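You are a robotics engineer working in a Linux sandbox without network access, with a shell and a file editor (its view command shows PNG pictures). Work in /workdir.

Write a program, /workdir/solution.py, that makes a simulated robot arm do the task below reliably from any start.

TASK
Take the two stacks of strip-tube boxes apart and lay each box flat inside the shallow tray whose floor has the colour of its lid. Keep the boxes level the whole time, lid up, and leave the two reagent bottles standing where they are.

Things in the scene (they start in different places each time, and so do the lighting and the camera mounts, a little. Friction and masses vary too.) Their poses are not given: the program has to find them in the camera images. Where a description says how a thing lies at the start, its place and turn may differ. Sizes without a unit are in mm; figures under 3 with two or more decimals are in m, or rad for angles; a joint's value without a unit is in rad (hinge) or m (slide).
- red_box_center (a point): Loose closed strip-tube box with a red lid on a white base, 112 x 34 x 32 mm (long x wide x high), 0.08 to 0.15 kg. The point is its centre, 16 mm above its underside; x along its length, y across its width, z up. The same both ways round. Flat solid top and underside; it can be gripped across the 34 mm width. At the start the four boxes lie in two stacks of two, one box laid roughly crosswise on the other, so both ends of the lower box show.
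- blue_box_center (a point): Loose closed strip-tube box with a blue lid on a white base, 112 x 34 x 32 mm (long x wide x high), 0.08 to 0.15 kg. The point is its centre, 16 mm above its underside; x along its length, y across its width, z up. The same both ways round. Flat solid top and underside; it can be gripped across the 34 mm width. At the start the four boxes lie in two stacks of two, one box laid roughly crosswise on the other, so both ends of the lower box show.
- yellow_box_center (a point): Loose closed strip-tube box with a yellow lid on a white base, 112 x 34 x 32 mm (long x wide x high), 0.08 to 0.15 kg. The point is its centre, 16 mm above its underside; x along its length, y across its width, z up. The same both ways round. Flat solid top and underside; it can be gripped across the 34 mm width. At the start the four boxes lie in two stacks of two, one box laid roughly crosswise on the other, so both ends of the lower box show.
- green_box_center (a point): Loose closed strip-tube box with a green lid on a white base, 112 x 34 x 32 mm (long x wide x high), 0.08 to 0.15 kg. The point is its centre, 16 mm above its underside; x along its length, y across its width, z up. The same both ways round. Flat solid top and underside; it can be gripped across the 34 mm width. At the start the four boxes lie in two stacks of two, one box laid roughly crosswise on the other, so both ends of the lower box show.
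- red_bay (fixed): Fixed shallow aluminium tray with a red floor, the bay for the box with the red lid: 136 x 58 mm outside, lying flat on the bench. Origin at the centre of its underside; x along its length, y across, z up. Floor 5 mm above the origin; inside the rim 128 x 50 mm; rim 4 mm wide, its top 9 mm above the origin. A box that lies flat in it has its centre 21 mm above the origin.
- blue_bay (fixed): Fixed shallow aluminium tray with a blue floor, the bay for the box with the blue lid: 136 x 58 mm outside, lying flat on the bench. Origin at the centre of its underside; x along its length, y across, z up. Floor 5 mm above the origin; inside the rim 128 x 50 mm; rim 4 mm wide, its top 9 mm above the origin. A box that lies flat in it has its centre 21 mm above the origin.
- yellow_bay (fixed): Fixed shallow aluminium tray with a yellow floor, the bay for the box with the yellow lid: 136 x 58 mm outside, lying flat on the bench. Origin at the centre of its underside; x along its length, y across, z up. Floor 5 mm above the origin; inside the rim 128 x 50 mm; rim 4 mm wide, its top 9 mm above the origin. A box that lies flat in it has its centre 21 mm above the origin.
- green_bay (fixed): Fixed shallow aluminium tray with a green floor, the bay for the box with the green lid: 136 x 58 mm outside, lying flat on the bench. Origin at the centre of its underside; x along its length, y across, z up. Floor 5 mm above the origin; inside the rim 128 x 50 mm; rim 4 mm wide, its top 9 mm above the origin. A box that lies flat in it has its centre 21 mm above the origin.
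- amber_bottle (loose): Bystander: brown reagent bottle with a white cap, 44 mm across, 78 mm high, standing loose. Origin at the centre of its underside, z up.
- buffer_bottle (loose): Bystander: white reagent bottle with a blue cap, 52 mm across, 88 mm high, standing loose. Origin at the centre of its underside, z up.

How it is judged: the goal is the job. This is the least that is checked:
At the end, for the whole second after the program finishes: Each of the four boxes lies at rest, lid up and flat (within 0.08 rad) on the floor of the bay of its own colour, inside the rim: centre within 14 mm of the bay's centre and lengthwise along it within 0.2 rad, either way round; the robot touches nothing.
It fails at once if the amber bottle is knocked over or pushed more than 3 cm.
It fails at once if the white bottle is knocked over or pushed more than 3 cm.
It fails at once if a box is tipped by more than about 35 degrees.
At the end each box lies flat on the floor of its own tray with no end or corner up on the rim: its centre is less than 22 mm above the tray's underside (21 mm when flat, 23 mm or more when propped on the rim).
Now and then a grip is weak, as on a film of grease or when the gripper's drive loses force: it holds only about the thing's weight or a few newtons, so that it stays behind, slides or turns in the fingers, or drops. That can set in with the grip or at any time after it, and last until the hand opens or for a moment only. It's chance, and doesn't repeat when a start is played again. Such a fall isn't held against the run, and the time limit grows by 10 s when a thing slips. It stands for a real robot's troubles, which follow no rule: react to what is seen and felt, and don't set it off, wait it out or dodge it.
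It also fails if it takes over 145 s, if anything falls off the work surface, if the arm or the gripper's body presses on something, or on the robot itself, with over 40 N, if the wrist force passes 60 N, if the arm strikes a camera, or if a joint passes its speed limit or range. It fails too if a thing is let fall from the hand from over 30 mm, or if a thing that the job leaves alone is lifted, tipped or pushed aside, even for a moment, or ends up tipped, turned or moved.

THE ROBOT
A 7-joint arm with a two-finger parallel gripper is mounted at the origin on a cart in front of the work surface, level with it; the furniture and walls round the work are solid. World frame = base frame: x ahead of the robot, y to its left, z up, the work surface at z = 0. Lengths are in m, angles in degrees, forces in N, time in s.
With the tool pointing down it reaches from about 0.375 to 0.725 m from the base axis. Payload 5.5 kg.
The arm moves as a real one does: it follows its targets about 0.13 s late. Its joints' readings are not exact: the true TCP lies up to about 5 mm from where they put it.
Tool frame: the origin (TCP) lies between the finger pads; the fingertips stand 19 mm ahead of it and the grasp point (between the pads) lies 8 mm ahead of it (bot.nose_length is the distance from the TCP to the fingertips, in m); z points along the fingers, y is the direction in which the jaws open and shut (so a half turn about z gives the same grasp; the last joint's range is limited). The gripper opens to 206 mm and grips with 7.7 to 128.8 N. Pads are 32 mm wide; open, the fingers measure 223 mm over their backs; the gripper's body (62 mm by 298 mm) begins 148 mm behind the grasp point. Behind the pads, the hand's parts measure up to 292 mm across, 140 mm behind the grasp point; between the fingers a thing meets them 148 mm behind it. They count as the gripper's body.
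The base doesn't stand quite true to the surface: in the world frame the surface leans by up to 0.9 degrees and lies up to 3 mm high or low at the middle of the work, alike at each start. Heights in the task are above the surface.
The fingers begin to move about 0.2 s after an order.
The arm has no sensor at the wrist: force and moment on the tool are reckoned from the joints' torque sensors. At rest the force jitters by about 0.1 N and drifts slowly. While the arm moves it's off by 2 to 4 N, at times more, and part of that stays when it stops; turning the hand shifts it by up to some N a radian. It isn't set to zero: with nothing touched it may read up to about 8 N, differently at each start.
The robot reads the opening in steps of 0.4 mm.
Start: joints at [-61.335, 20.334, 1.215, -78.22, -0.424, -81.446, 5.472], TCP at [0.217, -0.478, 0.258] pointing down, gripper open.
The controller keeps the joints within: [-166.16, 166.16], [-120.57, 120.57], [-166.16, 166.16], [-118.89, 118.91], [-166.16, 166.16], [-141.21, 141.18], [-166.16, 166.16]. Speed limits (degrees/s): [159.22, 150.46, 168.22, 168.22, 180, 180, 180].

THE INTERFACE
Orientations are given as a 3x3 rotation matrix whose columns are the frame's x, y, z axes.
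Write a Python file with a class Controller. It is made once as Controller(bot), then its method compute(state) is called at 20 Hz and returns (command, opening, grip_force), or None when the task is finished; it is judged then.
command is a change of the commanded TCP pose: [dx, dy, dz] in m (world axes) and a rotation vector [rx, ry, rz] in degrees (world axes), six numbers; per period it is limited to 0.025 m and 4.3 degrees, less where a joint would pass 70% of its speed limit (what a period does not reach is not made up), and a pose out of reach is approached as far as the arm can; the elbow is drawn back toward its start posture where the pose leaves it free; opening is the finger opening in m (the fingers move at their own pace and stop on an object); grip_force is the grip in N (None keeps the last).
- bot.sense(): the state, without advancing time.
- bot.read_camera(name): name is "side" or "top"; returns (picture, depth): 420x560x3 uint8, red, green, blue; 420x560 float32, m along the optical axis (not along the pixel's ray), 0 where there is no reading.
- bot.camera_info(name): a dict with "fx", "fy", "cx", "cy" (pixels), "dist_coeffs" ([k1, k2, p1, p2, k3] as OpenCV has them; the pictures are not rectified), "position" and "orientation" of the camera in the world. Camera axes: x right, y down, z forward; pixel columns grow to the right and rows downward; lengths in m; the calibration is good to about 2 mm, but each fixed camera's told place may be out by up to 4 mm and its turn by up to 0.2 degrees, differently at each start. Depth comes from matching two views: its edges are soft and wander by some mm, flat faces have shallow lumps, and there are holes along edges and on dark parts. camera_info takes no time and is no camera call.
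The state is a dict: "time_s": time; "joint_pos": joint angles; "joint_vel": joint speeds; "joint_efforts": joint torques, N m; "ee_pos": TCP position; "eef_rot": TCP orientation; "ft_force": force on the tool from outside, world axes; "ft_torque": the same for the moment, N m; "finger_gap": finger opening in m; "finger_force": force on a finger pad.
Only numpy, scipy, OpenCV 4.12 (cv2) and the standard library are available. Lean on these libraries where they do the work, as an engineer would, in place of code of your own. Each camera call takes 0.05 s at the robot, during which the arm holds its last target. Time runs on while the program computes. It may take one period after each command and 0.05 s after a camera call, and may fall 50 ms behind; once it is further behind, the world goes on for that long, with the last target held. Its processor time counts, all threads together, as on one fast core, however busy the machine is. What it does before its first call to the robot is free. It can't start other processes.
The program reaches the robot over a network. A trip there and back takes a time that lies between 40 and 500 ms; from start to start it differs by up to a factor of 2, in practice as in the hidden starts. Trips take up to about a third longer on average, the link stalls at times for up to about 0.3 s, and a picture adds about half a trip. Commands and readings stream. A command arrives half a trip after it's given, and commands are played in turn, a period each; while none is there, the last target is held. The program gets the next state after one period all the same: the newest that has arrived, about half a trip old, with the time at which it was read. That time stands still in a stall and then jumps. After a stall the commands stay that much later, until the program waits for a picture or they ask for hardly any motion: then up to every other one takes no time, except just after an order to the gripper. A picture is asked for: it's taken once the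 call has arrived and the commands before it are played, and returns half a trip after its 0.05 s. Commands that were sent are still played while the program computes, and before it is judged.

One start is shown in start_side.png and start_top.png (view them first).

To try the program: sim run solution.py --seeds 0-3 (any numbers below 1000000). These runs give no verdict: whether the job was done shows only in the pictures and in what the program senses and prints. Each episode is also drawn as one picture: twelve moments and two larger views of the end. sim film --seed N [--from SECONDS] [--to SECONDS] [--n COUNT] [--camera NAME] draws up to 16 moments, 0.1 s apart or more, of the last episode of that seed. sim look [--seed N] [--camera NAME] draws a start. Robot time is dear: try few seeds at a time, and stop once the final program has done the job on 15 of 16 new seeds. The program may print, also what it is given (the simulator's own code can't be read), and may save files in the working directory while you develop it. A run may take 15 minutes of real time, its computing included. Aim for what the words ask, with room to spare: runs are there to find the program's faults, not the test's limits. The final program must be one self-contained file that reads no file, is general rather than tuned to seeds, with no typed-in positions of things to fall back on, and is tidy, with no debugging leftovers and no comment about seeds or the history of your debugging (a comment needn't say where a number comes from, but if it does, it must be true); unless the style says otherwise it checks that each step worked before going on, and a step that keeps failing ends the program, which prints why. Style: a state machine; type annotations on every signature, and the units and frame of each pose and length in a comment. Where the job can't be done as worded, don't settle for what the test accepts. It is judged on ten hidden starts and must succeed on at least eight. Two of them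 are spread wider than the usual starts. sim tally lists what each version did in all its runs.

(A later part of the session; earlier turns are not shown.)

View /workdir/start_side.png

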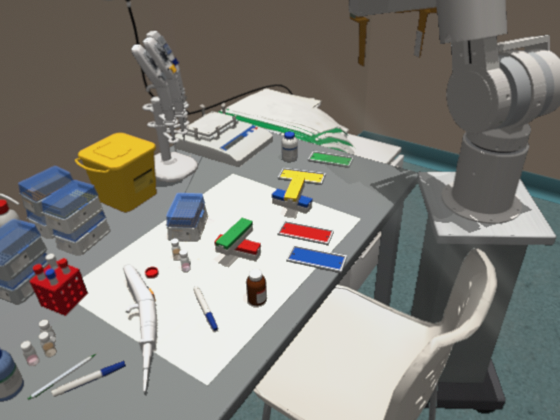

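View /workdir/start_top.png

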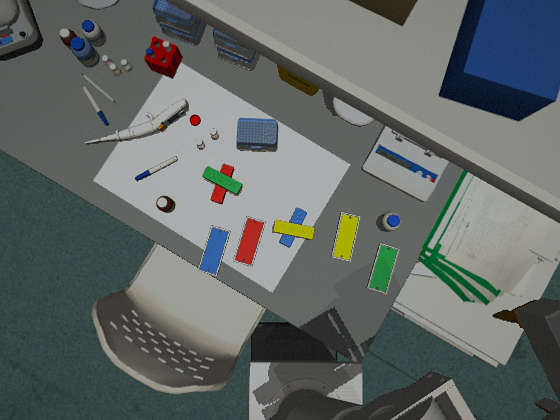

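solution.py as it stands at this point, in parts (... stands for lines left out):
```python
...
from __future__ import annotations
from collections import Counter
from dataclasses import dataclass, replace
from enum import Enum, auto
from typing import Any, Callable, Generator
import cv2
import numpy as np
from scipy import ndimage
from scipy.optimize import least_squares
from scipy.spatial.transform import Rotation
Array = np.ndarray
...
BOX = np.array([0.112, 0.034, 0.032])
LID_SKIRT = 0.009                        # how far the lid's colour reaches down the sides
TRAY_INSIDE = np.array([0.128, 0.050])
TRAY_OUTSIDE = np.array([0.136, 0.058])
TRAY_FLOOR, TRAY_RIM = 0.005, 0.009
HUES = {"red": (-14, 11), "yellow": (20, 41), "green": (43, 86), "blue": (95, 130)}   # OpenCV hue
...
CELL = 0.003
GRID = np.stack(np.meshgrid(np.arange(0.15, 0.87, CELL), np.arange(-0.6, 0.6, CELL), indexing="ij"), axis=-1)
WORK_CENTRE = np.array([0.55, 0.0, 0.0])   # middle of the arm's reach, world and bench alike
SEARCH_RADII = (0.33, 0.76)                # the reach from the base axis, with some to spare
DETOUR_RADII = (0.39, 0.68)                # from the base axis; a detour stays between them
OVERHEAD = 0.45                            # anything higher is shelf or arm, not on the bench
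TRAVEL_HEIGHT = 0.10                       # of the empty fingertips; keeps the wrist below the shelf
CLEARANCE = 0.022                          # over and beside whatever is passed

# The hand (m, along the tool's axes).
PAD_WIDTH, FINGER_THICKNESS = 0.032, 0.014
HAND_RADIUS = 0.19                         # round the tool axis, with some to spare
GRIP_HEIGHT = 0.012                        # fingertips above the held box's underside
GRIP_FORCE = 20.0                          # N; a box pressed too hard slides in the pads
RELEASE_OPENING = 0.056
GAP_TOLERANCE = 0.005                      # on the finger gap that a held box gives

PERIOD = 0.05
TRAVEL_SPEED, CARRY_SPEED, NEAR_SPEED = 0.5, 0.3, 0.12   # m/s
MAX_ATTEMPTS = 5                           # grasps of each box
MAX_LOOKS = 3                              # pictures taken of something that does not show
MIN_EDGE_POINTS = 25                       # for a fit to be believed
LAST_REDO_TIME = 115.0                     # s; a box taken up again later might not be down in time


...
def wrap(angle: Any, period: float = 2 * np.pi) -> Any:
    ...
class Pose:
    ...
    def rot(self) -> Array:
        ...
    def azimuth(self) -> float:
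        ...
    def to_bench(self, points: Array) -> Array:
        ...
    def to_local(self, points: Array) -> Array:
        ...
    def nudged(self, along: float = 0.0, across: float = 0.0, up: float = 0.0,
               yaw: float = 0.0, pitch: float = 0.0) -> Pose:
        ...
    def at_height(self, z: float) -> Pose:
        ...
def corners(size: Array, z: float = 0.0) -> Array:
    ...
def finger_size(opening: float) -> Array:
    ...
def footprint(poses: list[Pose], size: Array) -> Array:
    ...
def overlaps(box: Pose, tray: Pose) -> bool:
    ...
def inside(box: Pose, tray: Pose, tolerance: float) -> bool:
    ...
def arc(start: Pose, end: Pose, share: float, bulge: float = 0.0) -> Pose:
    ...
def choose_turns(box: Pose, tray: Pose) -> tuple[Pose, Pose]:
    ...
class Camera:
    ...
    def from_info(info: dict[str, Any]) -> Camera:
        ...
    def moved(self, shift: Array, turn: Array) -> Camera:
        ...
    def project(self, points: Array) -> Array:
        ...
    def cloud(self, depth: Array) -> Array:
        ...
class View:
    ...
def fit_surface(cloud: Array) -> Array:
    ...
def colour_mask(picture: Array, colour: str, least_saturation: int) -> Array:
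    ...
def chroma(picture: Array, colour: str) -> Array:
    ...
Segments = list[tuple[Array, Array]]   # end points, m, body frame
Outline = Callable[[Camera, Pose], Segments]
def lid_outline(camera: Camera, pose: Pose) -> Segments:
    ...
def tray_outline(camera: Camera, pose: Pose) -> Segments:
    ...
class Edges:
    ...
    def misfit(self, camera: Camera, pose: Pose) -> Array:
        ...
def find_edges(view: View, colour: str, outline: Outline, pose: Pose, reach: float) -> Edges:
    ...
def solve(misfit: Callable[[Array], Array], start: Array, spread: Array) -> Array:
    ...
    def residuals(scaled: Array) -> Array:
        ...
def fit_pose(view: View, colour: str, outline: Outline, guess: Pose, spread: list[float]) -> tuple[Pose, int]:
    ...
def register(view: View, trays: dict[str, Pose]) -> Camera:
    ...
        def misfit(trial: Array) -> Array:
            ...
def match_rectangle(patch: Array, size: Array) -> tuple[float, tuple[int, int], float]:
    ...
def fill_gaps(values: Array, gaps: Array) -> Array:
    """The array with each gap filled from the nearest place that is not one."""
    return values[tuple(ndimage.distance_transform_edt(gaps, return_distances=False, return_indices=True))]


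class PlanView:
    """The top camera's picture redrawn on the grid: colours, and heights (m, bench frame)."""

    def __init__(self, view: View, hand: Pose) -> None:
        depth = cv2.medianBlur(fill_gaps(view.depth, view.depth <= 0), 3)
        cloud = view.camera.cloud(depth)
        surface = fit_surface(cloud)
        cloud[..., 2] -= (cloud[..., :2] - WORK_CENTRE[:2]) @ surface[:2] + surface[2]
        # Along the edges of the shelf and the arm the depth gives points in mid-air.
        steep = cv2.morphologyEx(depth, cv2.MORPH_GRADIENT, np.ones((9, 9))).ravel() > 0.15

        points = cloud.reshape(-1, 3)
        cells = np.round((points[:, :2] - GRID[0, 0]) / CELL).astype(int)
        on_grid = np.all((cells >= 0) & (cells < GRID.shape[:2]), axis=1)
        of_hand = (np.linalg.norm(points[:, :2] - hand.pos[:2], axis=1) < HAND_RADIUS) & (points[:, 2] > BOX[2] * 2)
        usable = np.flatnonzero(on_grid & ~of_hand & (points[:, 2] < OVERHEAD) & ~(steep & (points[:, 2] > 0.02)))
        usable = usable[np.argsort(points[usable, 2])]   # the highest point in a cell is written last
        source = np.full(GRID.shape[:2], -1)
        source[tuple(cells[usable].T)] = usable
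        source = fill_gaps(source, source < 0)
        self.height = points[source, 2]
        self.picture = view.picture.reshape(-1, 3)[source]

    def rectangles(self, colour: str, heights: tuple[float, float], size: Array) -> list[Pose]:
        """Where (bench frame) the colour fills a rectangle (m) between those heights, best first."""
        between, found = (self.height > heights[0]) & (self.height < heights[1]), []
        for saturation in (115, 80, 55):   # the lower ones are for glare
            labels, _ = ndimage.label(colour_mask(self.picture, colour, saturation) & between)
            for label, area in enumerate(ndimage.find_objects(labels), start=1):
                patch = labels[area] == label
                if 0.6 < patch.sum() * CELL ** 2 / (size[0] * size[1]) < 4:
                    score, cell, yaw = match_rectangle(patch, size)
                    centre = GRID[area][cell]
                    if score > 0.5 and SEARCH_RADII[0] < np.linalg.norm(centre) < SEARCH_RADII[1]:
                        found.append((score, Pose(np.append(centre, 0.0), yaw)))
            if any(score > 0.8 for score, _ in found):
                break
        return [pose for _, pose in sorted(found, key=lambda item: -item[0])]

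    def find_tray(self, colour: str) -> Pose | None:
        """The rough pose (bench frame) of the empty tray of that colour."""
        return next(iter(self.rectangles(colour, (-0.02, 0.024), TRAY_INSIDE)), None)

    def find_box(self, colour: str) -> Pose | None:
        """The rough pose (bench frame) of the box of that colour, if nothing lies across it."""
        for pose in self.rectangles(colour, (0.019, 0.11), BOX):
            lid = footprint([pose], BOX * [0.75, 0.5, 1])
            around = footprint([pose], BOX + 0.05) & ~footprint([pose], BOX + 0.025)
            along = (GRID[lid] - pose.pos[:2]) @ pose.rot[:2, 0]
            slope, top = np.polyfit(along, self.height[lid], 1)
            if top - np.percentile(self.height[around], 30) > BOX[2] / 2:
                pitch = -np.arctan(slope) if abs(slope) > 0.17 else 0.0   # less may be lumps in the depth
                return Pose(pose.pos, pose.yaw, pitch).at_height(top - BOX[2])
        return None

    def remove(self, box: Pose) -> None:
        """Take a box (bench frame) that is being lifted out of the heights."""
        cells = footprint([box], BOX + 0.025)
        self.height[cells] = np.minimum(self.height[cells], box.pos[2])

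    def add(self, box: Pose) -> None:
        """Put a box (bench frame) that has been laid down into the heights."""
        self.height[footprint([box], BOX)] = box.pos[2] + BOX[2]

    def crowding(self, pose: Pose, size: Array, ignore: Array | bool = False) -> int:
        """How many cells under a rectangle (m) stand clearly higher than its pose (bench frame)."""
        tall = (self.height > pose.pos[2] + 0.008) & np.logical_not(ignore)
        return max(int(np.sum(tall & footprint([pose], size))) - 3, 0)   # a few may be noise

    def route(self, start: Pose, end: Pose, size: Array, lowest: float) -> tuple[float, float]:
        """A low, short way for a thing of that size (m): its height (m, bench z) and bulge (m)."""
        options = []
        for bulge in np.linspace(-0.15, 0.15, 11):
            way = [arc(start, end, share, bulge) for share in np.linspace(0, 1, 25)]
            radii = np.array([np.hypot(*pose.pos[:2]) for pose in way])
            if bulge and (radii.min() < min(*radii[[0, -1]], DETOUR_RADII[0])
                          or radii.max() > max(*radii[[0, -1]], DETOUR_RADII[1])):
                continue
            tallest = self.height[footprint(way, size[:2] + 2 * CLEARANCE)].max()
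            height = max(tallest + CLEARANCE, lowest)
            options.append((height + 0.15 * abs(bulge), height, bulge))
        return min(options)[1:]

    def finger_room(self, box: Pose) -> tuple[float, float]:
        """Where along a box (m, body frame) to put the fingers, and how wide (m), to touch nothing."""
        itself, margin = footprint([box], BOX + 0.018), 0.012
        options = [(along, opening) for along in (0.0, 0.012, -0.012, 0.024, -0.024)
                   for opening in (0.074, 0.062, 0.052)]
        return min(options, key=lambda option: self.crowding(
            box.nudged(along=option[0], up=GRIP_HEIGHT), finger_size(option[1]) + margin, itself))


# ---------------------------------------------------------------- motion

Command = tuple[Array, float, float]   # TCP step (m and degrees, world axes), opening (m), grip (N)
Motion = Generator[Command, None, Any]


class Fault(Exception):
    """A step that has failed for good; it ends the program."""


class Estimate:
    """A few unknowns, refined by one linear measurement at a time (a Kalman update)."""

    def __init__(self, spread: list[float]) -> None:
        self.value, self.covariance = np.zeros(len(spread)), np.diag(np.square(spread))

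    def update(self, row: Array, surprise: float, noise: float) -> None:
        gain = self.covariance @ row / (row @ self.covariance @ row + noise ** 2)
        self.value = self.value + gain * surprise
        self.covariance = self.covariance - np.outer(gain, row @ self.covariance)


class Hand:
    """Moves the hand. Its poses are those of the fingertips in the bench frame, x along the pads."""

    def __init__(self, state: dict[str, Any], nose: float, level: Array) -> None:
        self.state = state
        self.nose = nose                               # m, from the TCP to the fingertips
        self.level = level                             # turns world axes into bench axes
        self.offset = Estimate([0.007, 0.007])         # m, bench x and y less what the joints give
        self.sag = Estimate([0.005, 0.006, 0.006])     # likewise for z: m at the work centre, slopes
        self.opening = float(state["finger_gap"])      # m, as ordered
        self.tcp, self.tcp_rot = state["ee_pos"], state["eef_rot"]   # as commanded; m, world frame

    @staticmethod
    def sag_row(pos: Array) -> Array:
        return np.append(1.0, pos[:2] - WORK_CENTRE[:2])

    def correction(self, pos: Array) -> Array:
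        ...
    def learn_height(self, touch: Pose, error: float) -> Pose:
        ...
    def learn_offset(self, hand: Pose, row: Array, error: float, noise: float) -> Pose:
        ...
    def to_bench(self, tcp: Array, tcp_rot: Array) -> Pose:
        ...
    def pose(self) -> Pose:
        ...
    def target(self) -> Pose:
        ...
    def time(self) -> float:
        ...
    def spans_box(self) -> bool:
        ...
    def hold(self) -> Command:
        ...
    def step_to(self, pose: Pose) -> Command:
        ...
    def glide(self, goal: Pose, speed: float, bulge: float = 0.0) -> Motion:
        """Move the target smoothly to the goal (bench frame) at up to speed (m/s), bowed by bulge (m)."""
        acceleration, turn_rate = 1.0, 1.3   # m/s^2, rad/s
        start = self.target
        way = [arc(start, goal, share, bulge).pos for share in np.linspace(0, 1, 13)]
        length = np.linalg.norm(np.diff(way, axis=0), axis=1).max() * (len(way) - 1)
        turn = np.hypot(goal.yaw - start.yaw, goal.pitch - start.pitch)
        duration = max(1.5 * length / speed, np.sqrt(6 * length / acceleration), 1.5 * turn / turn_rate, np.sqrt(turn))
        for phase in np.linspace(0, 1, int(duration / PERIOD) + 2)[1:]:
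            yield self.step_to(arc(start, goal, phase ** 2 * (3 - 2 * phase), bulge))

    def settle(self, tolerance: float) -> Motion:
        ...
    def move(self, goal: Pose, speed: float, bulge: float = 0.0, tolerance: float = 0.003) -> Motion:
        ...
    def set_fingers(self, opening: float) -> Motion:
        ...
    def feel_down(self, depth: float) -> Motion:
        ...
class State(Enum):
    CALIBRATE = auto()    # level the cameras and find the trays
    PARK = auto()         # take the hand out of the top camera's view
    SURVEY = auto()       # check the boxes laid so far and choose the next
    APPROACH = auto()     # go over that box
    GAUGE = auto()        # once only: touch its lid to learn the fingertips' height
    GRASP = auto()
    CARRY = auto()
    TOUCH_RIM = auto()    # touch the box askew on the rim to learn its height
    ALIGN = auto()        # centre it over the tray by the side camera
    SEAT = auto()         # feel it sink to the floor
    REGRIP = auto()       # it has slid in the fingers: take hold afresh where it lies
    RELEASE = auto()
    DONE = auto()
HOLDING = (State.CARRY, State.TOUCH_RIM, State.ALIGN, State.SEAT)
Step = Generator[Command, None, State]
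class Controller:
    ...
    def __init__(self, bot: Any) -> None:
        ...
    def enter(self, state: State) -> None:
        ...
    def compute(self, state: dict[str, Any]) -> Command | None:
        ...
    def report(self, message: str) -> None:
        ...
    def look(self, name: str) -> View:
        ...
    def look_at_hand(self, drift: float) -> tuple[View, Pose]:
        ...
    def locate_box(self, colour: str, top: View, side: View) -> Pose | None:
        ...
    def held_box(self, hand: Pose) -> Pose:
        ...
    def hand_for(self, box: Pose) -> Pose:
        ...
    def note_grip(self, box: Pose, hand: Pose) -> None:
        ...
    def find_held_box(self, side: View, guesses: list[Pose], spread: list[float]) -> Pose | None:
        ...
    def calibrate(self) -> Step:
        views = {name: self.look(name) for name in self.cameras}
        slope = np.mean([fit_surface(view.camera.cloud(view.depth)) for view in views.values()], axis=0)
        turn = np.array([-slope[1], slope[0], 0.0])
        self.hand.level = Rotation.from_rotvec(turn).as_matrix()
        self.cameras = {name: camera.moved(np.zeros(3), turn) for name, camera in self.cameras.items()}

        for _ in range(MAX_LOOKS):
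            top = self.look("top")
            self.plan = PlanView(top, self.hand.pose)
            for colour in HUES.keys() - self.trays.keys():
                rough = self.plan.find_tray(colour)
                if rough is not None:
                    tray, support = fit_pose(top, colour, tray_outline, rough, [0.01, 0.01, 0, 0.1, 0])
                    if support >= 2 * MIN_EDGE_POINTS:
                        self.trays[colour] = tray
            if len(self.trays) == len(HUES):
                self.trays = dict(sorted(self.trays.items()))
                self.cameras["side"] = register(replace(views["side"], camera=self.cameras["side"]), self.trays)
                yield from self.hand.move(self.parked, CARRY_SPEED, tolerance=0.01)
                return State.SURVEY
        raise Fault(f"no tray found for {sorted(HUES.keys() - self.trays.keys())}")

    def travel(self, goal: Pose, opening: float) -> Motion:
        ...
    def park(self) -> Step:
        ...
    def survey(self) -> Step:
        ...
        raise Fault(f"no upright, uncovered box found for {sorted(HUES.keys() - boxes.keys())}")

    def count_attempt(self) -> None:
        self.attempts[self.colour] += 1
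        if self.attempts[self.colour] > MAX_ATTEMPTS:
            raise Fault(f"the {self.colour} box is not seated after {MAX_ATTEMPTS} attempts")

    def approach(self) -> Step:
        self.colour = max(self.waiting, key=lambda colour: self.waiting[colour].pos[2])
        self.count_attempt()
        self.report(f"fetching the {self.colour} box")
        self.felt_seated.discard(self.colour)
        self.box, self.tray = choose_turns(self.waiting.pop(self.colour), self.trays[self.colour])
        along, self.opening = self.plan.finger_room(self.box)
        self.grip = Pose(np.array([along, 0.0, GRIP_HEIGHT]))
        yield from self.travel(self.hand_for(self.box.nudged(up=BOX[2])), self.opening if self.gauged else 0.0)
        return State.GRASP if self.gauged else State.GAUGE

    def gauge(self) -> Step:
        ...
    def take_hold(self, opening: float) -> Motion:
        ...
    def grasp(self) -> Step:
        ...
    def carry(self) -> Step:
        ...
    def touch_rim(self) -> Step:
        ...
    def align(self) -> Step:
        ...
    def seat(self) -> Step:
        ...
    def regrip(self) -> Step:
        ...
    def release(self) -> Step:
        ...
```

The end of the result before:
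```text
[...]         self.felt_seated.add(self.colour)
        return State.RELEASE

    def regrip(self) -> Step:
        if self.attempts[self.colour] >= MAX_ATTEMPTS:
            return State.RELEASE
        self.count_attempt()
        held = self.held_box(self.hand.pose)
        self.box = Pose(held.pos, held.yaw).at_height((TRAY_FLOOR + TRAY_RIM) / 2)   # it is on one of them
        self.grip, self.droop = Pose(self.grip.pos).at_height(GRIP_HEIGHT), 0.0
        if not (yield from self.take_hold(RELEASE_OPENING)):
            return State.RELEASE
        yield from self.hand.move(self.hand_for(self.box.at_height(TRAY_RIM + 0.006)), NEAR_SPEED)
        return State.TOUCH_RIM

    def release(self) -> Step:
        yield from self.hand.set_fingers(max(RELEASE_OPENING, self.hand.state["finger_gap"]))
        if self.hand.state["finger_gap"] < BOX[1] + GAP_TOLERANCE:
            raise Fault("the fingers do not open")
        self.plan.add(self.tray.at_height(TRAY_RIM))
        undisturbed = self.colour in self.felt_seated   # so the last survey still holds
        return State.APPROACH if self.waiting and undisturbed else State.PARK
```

```bash
cd /workdir; python3 - <<'E'
s=open('solution.py').read()
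def R(a,b):
    global s
    assert s.count(a)==1,a
    s=s.replace(a,b)
R("np.linspace(-0.15, 0.15, 11)","0.03 * np.arange(-5, 6)")
R('''        turn = np.hypot(goal.yaw - start.yaw, goal.pitch - start.pitch)
        duration = max(1.5 * length / speed, np.sqrt(6 * length / acceleration), 1.5 * turn / turn_rate, np.sqrt(turn))
''','''        turn = np.hypot(goal.yaw - start.yaw, goal.pitch - start.pitch)
        twist = abs(goal.yaw - goal.azimuth - start.yaw + start.azimuth)   # of the last joint
        duration = max(1.5 * length / speed, np.sqrt(6 * length / acceleration),
                       1.5 * turn / turn_rate, np.sqrt(turn), 1.5 * twist / twist_rate)
''')
R("acceleration, turn_rate = 1.0, 1.3   # m/s^2, rad/s","acceleration, turn_rate, twist_rate = 1.0, 1.3, 1.7   # m/s^2, rad/s, rad/s")
R("                self.trays = dict(sorted(self.trays.items()))\n","")
R("            for colour in HUES.keys() - self.trays.keys():","            for colour in sorted(HUES.keys() - self.trays.keys()):")
R('''        self.colour = max(self.waiting, key=lambda colour: self.waiting[colour].pos[2])
''','''        self.colour = max(self.waiting, key=self.precedence)
''')
R('''    def approach(self)''','''    def precedence(self, colour: str) -> tuple[bool, float]:
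        """Boxes whose tray is clear go first, and of those the highest (m, bench z)."""
        blocked = any(overlaps(box, self.trays[colour]) for other, box in self.waiting.items() if other != colour)
        return not blocked, self.waiting[colour].pos[2]

    def approach(self)''')
R("RELEASE_OPENING = 0.056\n","RELEASE_OPENING = 0.056                  # finger gap when letting go\n")
R("PERIOD = 0.05\n","PERIOD = 0.05                              # s\n")
R("    def sag_row(pos: Array) -> Array:\n",'    def sag_row(pos: Array) -> Array:\n        """The weights of the three sag terms at a position (m, bench frame)."""\n')
open('solution.py','w').write(s)
E
awk 'length>120' solution.py; sim run solution.py --seeds 100-107
```

```text
seed 100: ran (81.13 s, 1.13 s of it while the program computed)
  peaks (forces smoothed over 0.04 s; joint_speed as a share of its limit): {'wrist_N': 29.78, 'joint_speed': 0.44}
  printed:
      1.9 s: fetching the yellow box
     24.4 s: fetching the green box
     41.8 s: fetching the red box
     59.9 s: fetching the blue box
     79.1 s: all four boxes are seated in their trays
seed 101: ran (81.64 s, 1.27 s of it while the program computed)
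  peaks (forces smoothed over 0.04 s; joint_speed as a share of its limit): {'wrist_N': 25.31, 'joint_speed': 0.45}
  printed:
      1.9 s: fetching the yellow box
     26.7 s: fetching the green box
     45.2 s: fetching the red box
     61.8 s: fetching the blue box
     79.7 s: all four boxes are seated in their trays
seed 102: ran (90.56 s, 1.07 s of it while the program computed)
  peaks (forces smoothed over 0.04 s; joint_speed as a share of its limit): {'wrist_N': 26.71, 'joint_speed': 0.43}
  printed:
      2.0 s: fetching the yellow box
     28.9 s: fetching the green box
     47.7 s: fetching the red box
     67.6 s: fetching the blue box
     88.6 s: all four boxes are seated in their trays
seed 103: ran (94.09 s, 1.14 s of it while the program computed)
  peaks (forces smoothed over 0.04 s; joint_speed as a share of its limit): {'wrist_N': 29.18, 'joint_speed': 0.34}
  printed:
      1.9 s: fetching the yellow box
     26.9 s: fetching the green box
     46.7 s: fetching the red box
     62.1 s: the red box was not felt on the rim
     72.8 s: fetching the blue box
     92.2 s: all four boxes are seated in their trays
seed 104: ran (80.74 s, 1.35 s of it while the program computed)
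  peaks (forces smoothed over 0.04 s; joint_speed as a share of its limit): {'wrist_N': 33.66, 'joint_speed': 0.42}
  printed:
      1.9 s: fetching the yellow box
     24.6 s: fetching the green box
     42.4 s: fetching the red box
     58.5 s: fetching the blue box
     78.5 s: all four boxes are seated in their trays
seed 105: ran (85.39 s, 1.23 s of it while the program computed)
  peaks (forces smoothed over 0.04 s; joint_speed as a share of its limit): {'wrist_N': 28.17, 'joint_speed': 0.47}
  printed:
      2.0 s: fetching the yellow box
     27.7 s: fetching the green box
     46.5 s: fetching the red box
     64.8 s: fetching the blue box
     83.4 s: all four boxes are seated in their trays
seed 106: ran (84.59 s, 1.18 s of it while the program computed)
  peaks (forces smoothed over 0.04 s; joint_speed as a share of its limit): {'wrist_N': 31.21, 'joint_speed': 0.46}
  printed:
      2.2 s: fetching the yellow box
     26.6 s: fetching the green box
     45.1 s: fetching the red box
     63.5 s: fetching the blue box
     82.5 s: all four boxes are seated in their trays
seed 107: ran (84.66 s, 1.42 s of it while the program computed)
  peaks (forces smoothed over 0.04 s; joint_speed as a share of its limit): {'wrist_N': 37.67, 'joint_speed': 0.32}
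  printed:
      2.1 s: fetching the yellow box
     28.2 s: fetching the green box
     46.2 s: fetching the red box
     63.4 s: fetching the blue box
     82.5 s: all four boxes are seated in their trays
seed 100 drawn, picture: /workdir/pics/film_36_100.png
seed 101 drawn, picture: /workdir/pics/film_36_101.png
seed 102 drawn, picture: /workdir/pics/film_36_102.png
seed 103 drawn, picture: /workdir/pics/film_36_103.png
seed 104 drawn, picture: /workdir/pics/film_36_104.png
seed 105 drawn, picture: /workdir/pics/film_36_105.png
seed 106 drawn, picture: /workdir/pics/film_36_106.png
seed 107 drawn, picture: /workdir/pics/film_36_107.png
8 run
```

```bash
cd /workdir; sim run solution.py --seeds 108-115 | grep -v fetching; cat > mont.py <<'E'
import cv2,glob,numpy as np
for name,r in(('a',range(100,108)),('b',range(108,116))):
    T=[]
    for s in r:
        im=cv2.imread(glob.glob(f'pics/film_*_{s}.png')[0])[675:]
        t=np.hstack([cv2.resize(im[130:340,130:470],(453,280),interpolation=cv2.INTER_CUBIC),cv2.resize(im[130:350,780:1020],(458,420),interpolation=cv2.INTER_CUBIC)[:0] if 0 else cv2.resize(im[130:350,790:1030],(305,280),interpolation=cv2.INTER_CUBIC)])
        t=cv2.resize(t,None,fx=1.3,fy=1.3,interpolation=cv2.INTER_CUBIC);cv2.putText(t,str(s),(5,25),0,.8,(255,0,255),2);T.append(t)
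    cv2.imwrite(f'm{name}.png',np.vstack([np.hstack(T[i:i+2]) for i in range(0,8,2)]))
E
python3 mont.py
```

View /workdir/ma.png

View /workdir/mb.png

```text
seed 108: ran (77.88 s, 1.12 s of it while the program computed)
  peaks (forces smoothed over 0.04 s; joint_speed as a share of its limit): {'wrist_N': 31.43, 'joint_speed': 0.47}
  printed:
     75.9 s: all four boxes are seated in their trays
seed 109: ran (80.02 s, 1.17 s of it while the program computed)
  peaks (forces smoothed over 0.04 s; joint_speed as a share of its limit): {'wrist_N': 22.74, 'joint_speed': 0.34}
  printed:
     78.1 s: all four boxes are seated in their trays
seed 110: ran (85.28 s, 1.27 s of it while the program computed)
  peaks (forces smoothed over 0.04 s; joint_speed as a share of its limit): {'wrist_N': 34.94, 'joint_speed': 0.44}
  printed:
     83.2 s: all four boxes are seated in their trays
seed 111: ran (85.13 s, 1.18 s of it while the program computed)
  peaks (forces smoothed over 0.04 s; joint_speed as a share of its limit): {'wrist_N': 33.9, 'joint_speed': 0.44}
  printed:
     83.2 s: all four boxes are seated in their trays
seed 112: ran (91.27 s, 1.11 s of it while the program computed)
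  peaks (forces smoothed over 0.04 s; joint_speed as a share of its limit): {'wrist_N': 29.06, 'joint_speed': 0.42}
  printed:
     89.1 s: all four boxes are seated in their trays
seed 113: ran (95.9 s, 1.24 s of it while the program computed)
  peaks (forces smoothed over 0.04 s; joint_speed as a share of its limit): {'wrist_N': 26.55, 'joint_speed': 0.38}
  printed:
     39.5 s: the green box was not felt on the rim
     93.9 s: all four boxes are seated in their trays
seed 114: ran (78.58 s, 1.16 s of it while the program computed)
  peaks (forces smoothed over 0.04 s; joint_speed as a share of its limit): {'wrist_N': 32.13, 'joint_speed': 0.41}
  printed:
     76.6 s: all four boxes are seated in their trays
seed 115: ran (78.37 s, 1.12 s of it while the program computed)
  peaks (forces smoothed over 0.04 s; joint_speed as a share of its limit): {'wrist_N': 34.26, 'joint_speed': 0.45}
  printed:
     76.5 s: all four boxes are seated in their trays
seed 108 drawn, picture: /workdir/pics/film_44_108.png
seed 109 drawn, picture: /workdir/pics/film_44_109.png
seed 110 drawn, picture: /workdir/pics/film_44_110.png
seed 111 drawn, picture: /workdir/pics/film_44_111.png
seed 112 drawn, picture: /workdir/pics/film_44_112.png
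seed 113 drawn, picture: /workdir/pics/film_44_113.png
seed 114 drawn, picture: /workdir/pics/film_44_114.png
seed 115 drawn, picture: /workdir/pics/film_44_115.png
8 run
```

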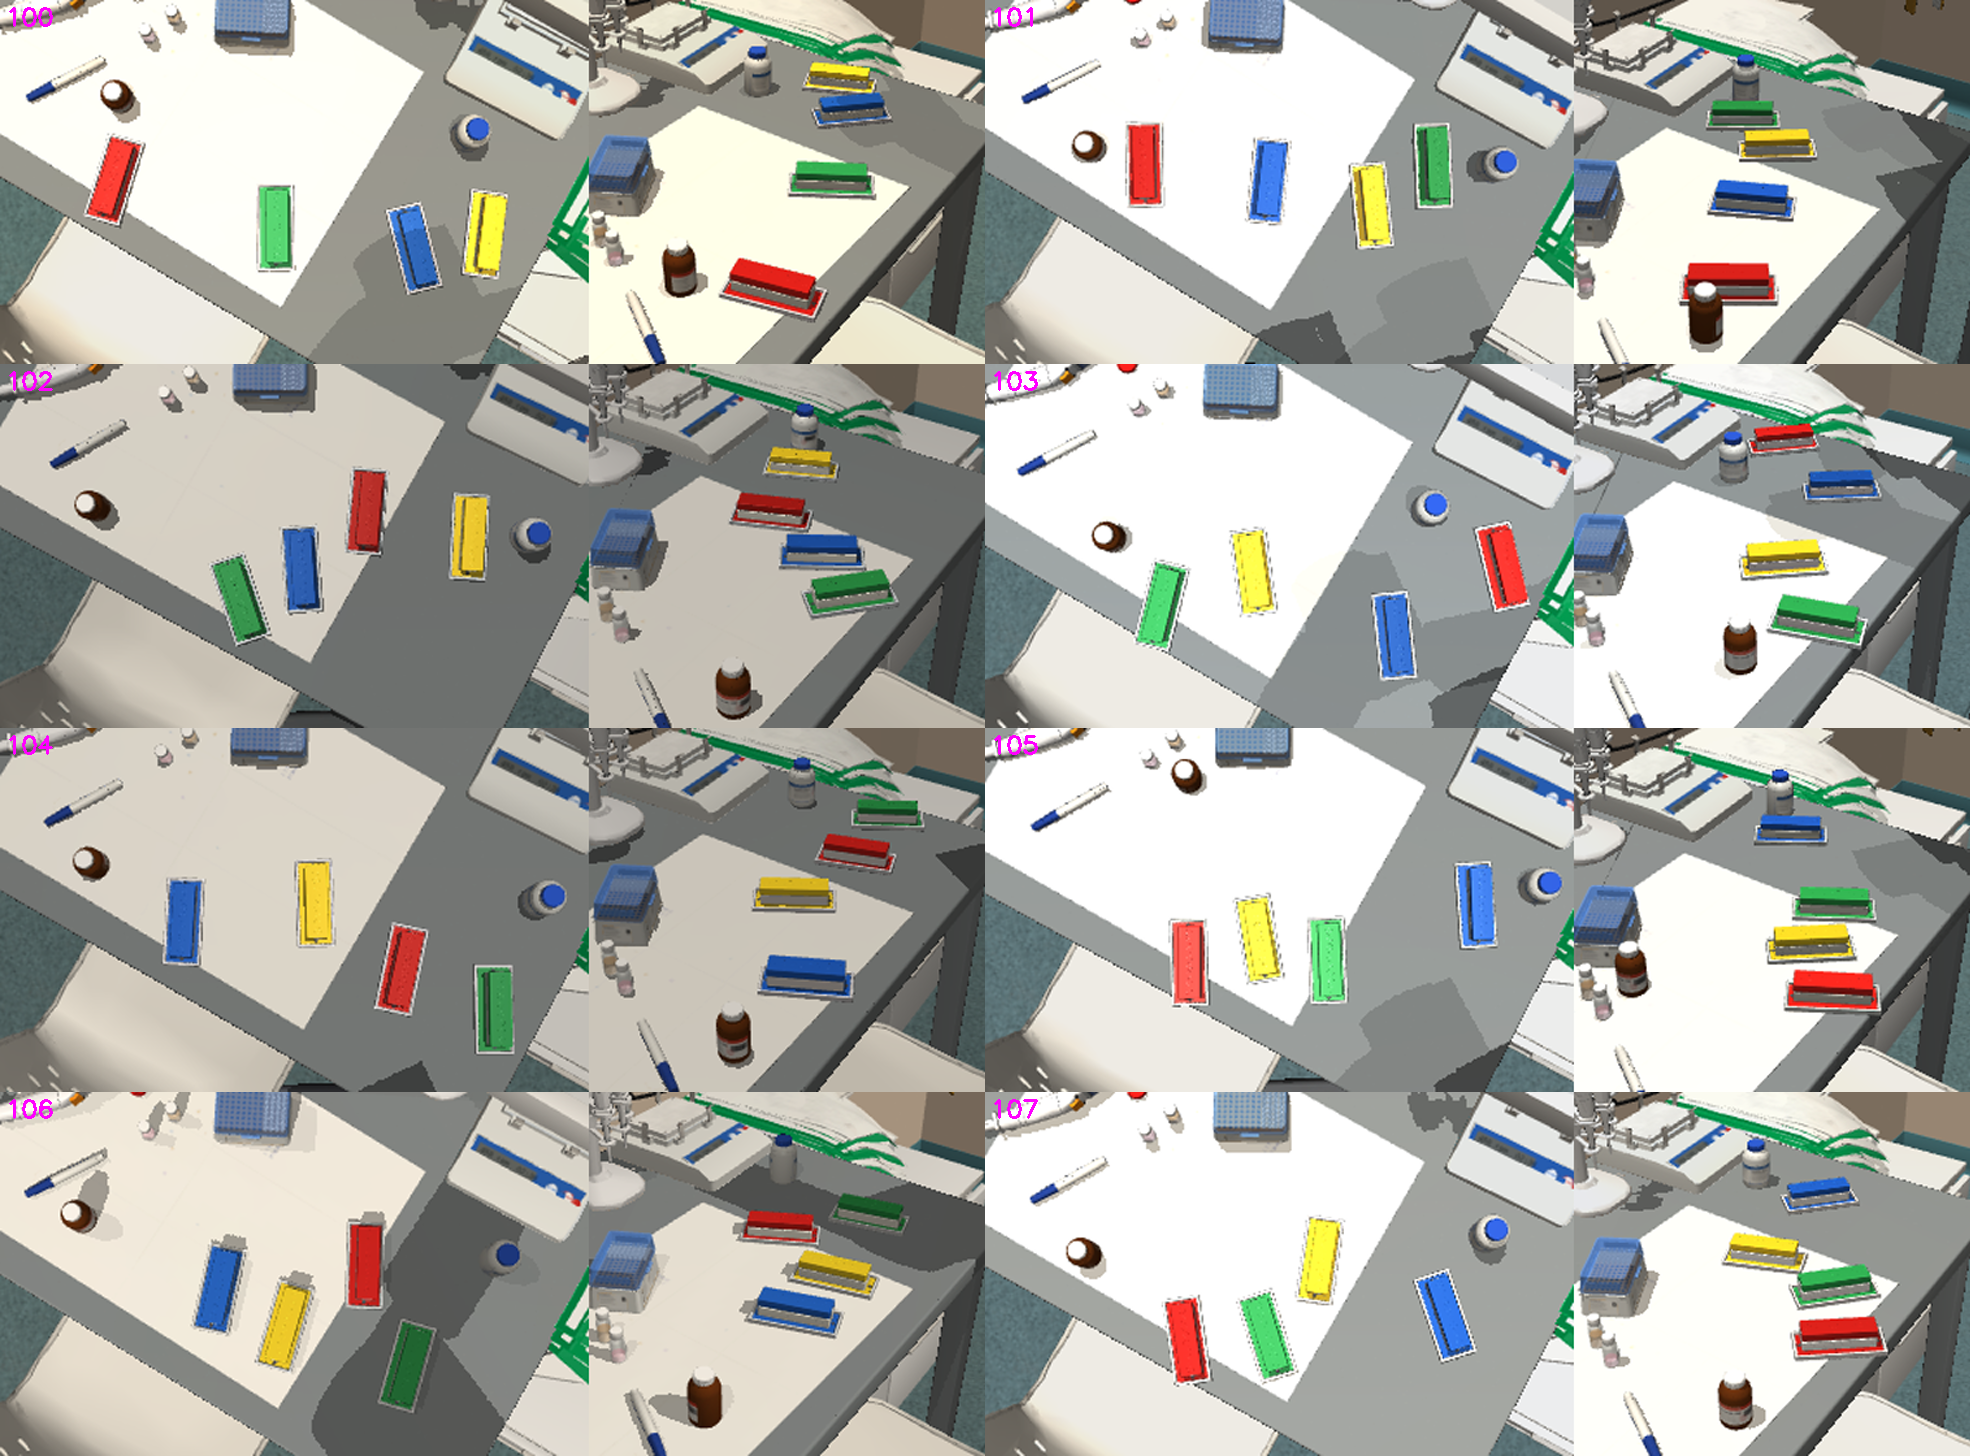

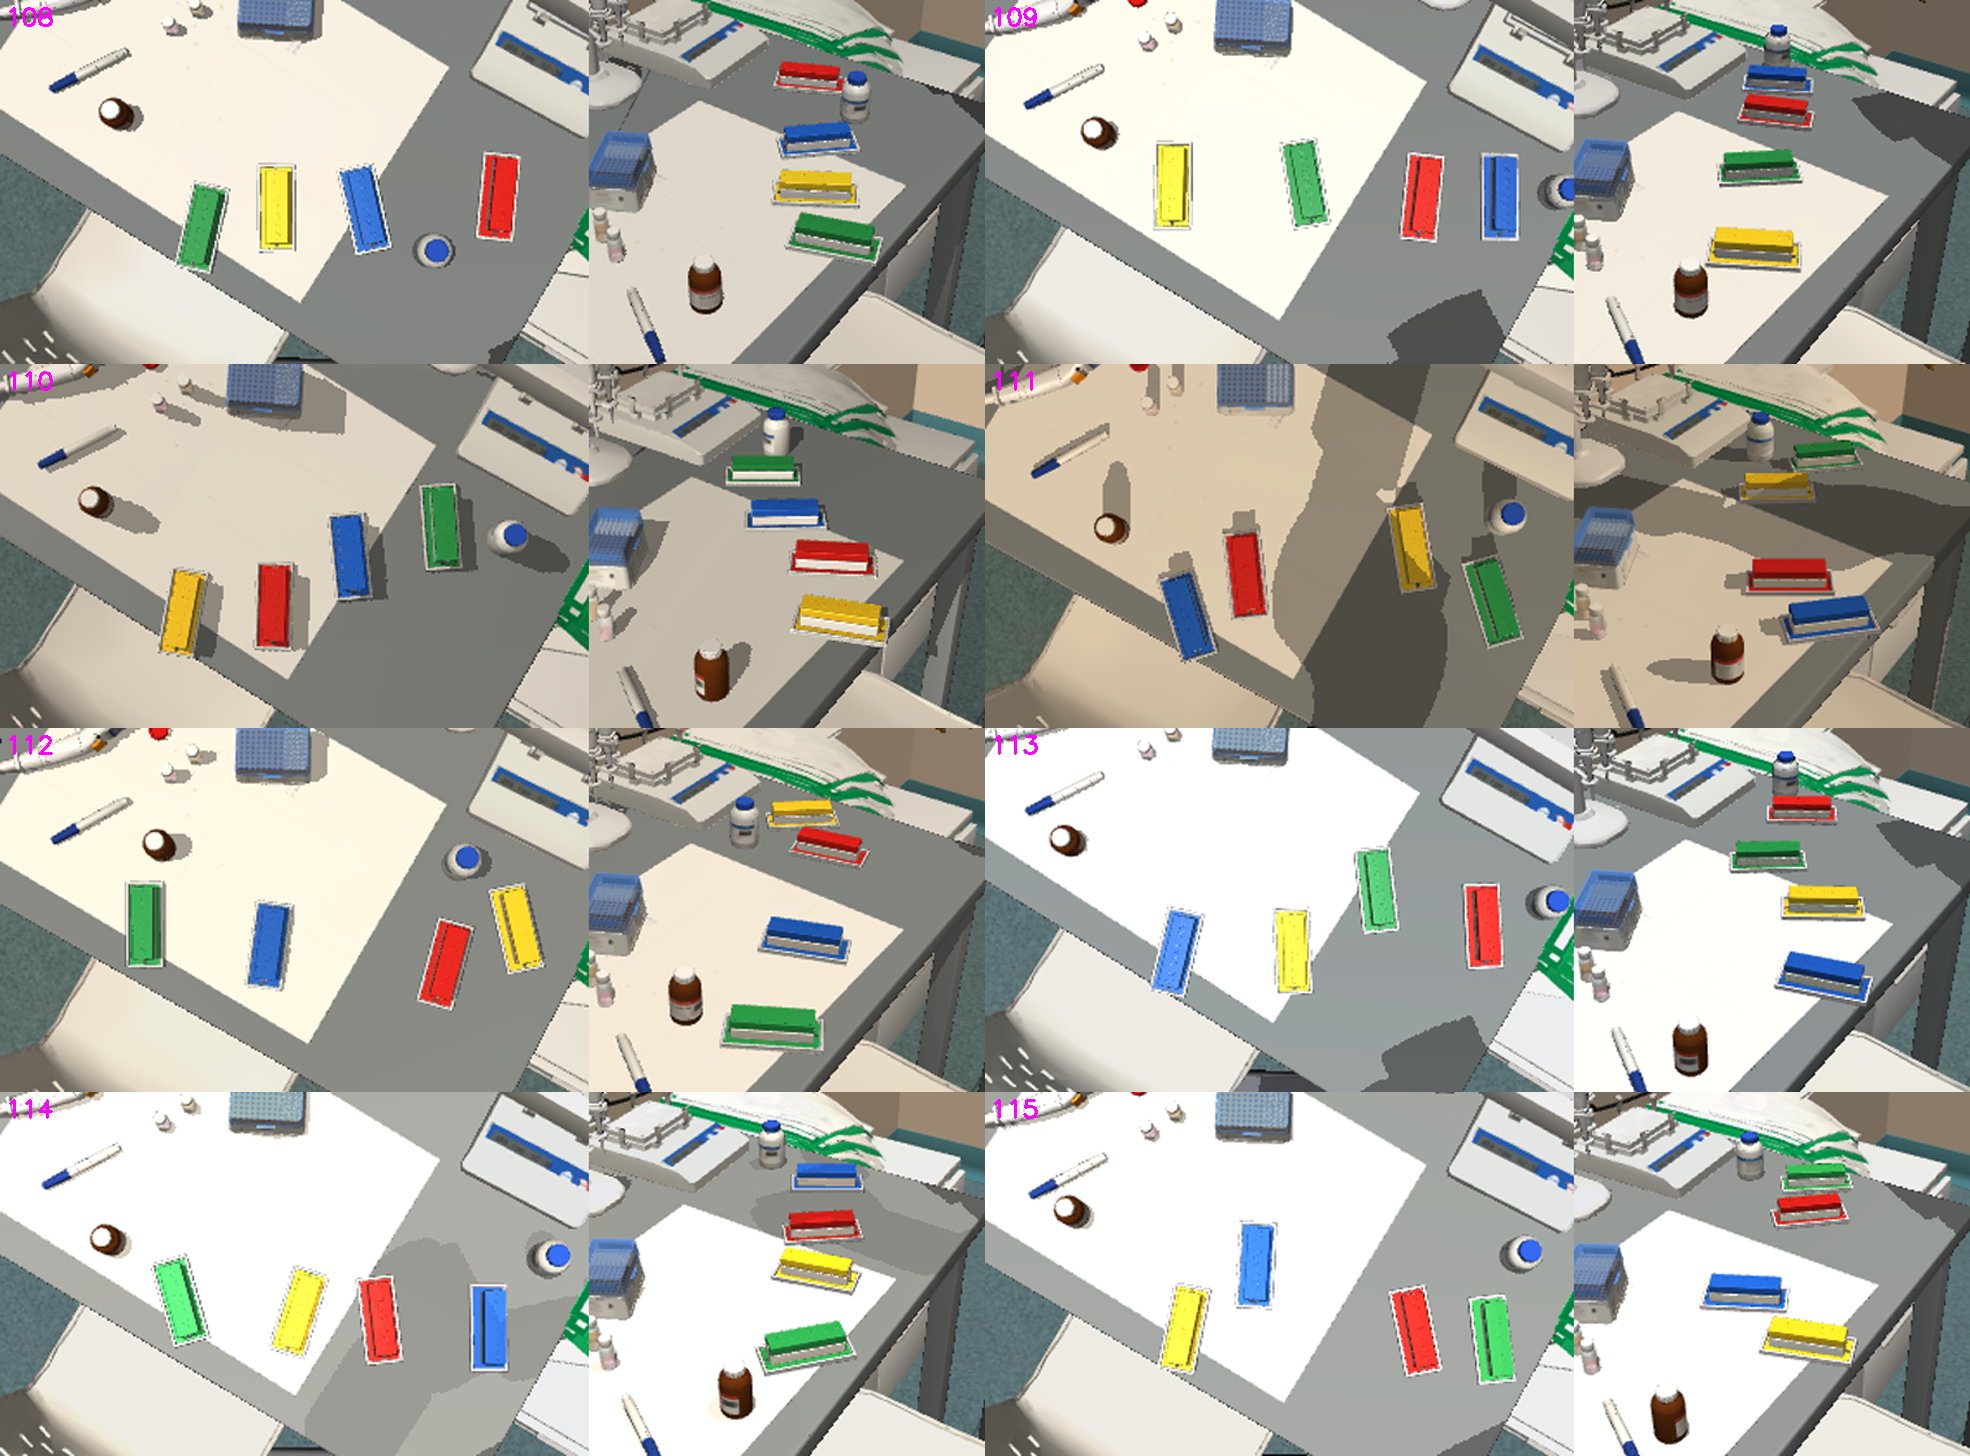

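```bash
cd /workdir; cat > bot.py <<'E'
from solution import *
import pickle,glob
W=[]
for f in sorted(glob.glob('d/r*.pkl')):
    o=pickle.load(open(f,'rb'));cam=Camera(**o['cams']['top']);tops=[p[4] for p in o['pics'] if p[0]=='top']
    pv=PlanView(View(cam,*tops[0]),Pose(np.array([.217,-.478,.1])));l,n=ndimage.label(pv.height>.072);r=[]
    for k in range(1,n+1):
        m=l==k;c=GRID[m].mean(0)
        if 8<m.sum()<300 and np.hypot(*c)<.78 and c[1]>-.36 and pv.height[m].max()<.11 and pv.height[m].max()>.076:
            u=cam.project(np.append(c,.07))[0].round().astype(int)
            a=tops[0][0][u[1]-6:u[1]+7,u[0]-6:u[0]+7];b=tops[-1][0][u[1]-16:u[1]+17,u[0]-16:u[0]+17]
            r.append(tuple(np.array(cv2.minMaxLoc(cv2.matchTemplate(b,a,cv2.TM_CCOEFF_NORMED))[3])-10))
    print(f[3:8],[tuple(map(int,x)) for x in r])
E
python3 bot.py; sim tally; mkdir -p scratch; mv cap.py dev.py e.py exp.py hook.py old.py off.py p1.py p2.py t?.py v.py v2.py an*.py sh.py st.py mont.py bot.py o.txt e*.pkl m?.png s.png t.png z.png d scratch/; rm -rf __pycache__; ls; grep -nE 'seed|pickle|open\(' solution.py; wc -l solution.py
```

```text
41677 [(0, 0), (0, 0)]
41915 [(0, 0), (0, 0)]
42170 [(0, 0), (0, 0)]
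42178 [(0, 0)]
42279 [(0, 0), (0, 0)]
42304 [(0, 0)]
42501 [(0, 0)]
42542 [(0, 0), (0, 0)]
42682 [(0, 0), (0, 0)]
42841 [(0, 0), (0, 0)]
43146 [(0, 0), (0, 0)]
43174 [(0, 0), (0, 0)]
43523 [(0, 0)]
44483 [(0, 0), (0, 0)]
44514 [(0, 0), (0, 0)]
44673 [(0, 0), (0, 0)]
44725 [(0, 0), (0, 0)]
44741 [(0, 0), (0, 0)]
44921 [(0, 0), (0, 0)]
44926 [(0, 0), (0, 0)]
version 1, cap.py: 6 runs, on seeds 0-5; peak wrist force 0 N, highest fall 0 mm, largest shift of a thing to be left alone 0 mm
version 2, e.py: 1 runs, on seeds 0; peak wrist force 61 N, highest fall 0 mm, largest shift of a thing to be left alone 0 mm
version 3, e.py: 1 runs, on seeds 0; peak wrist force 30 N, highest fall 0 mm, largest shift of a thing to be left alone 0 mm
version 4, dev.py: 8 runs, on seeds 0-7; peak wrist force 37 N, highest fall 0 mm, largest shift of a thing to be left alone 0 mm
version 5, dev.py: 6 runs, on seeds 8-13; peak wrist force 33 N, highest fall 0 mm, largest shift of a thing to be left alone 0 mm
version 6, dev.py: 6 runs, on seeds 14-19; peak wrist force 37 N, highest fall 0 mm, largest shift of a thing to be left alone 0 mm
version 7, solution.py as it stands: 16 runs, on seeds 100-115; peak wrist force 38 N, highest fall 0 mm, largest shift of a thing to be left alone 0 mm
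pics
scratch
solution.py
start_side.png
start_top.png
918 solution.py
```

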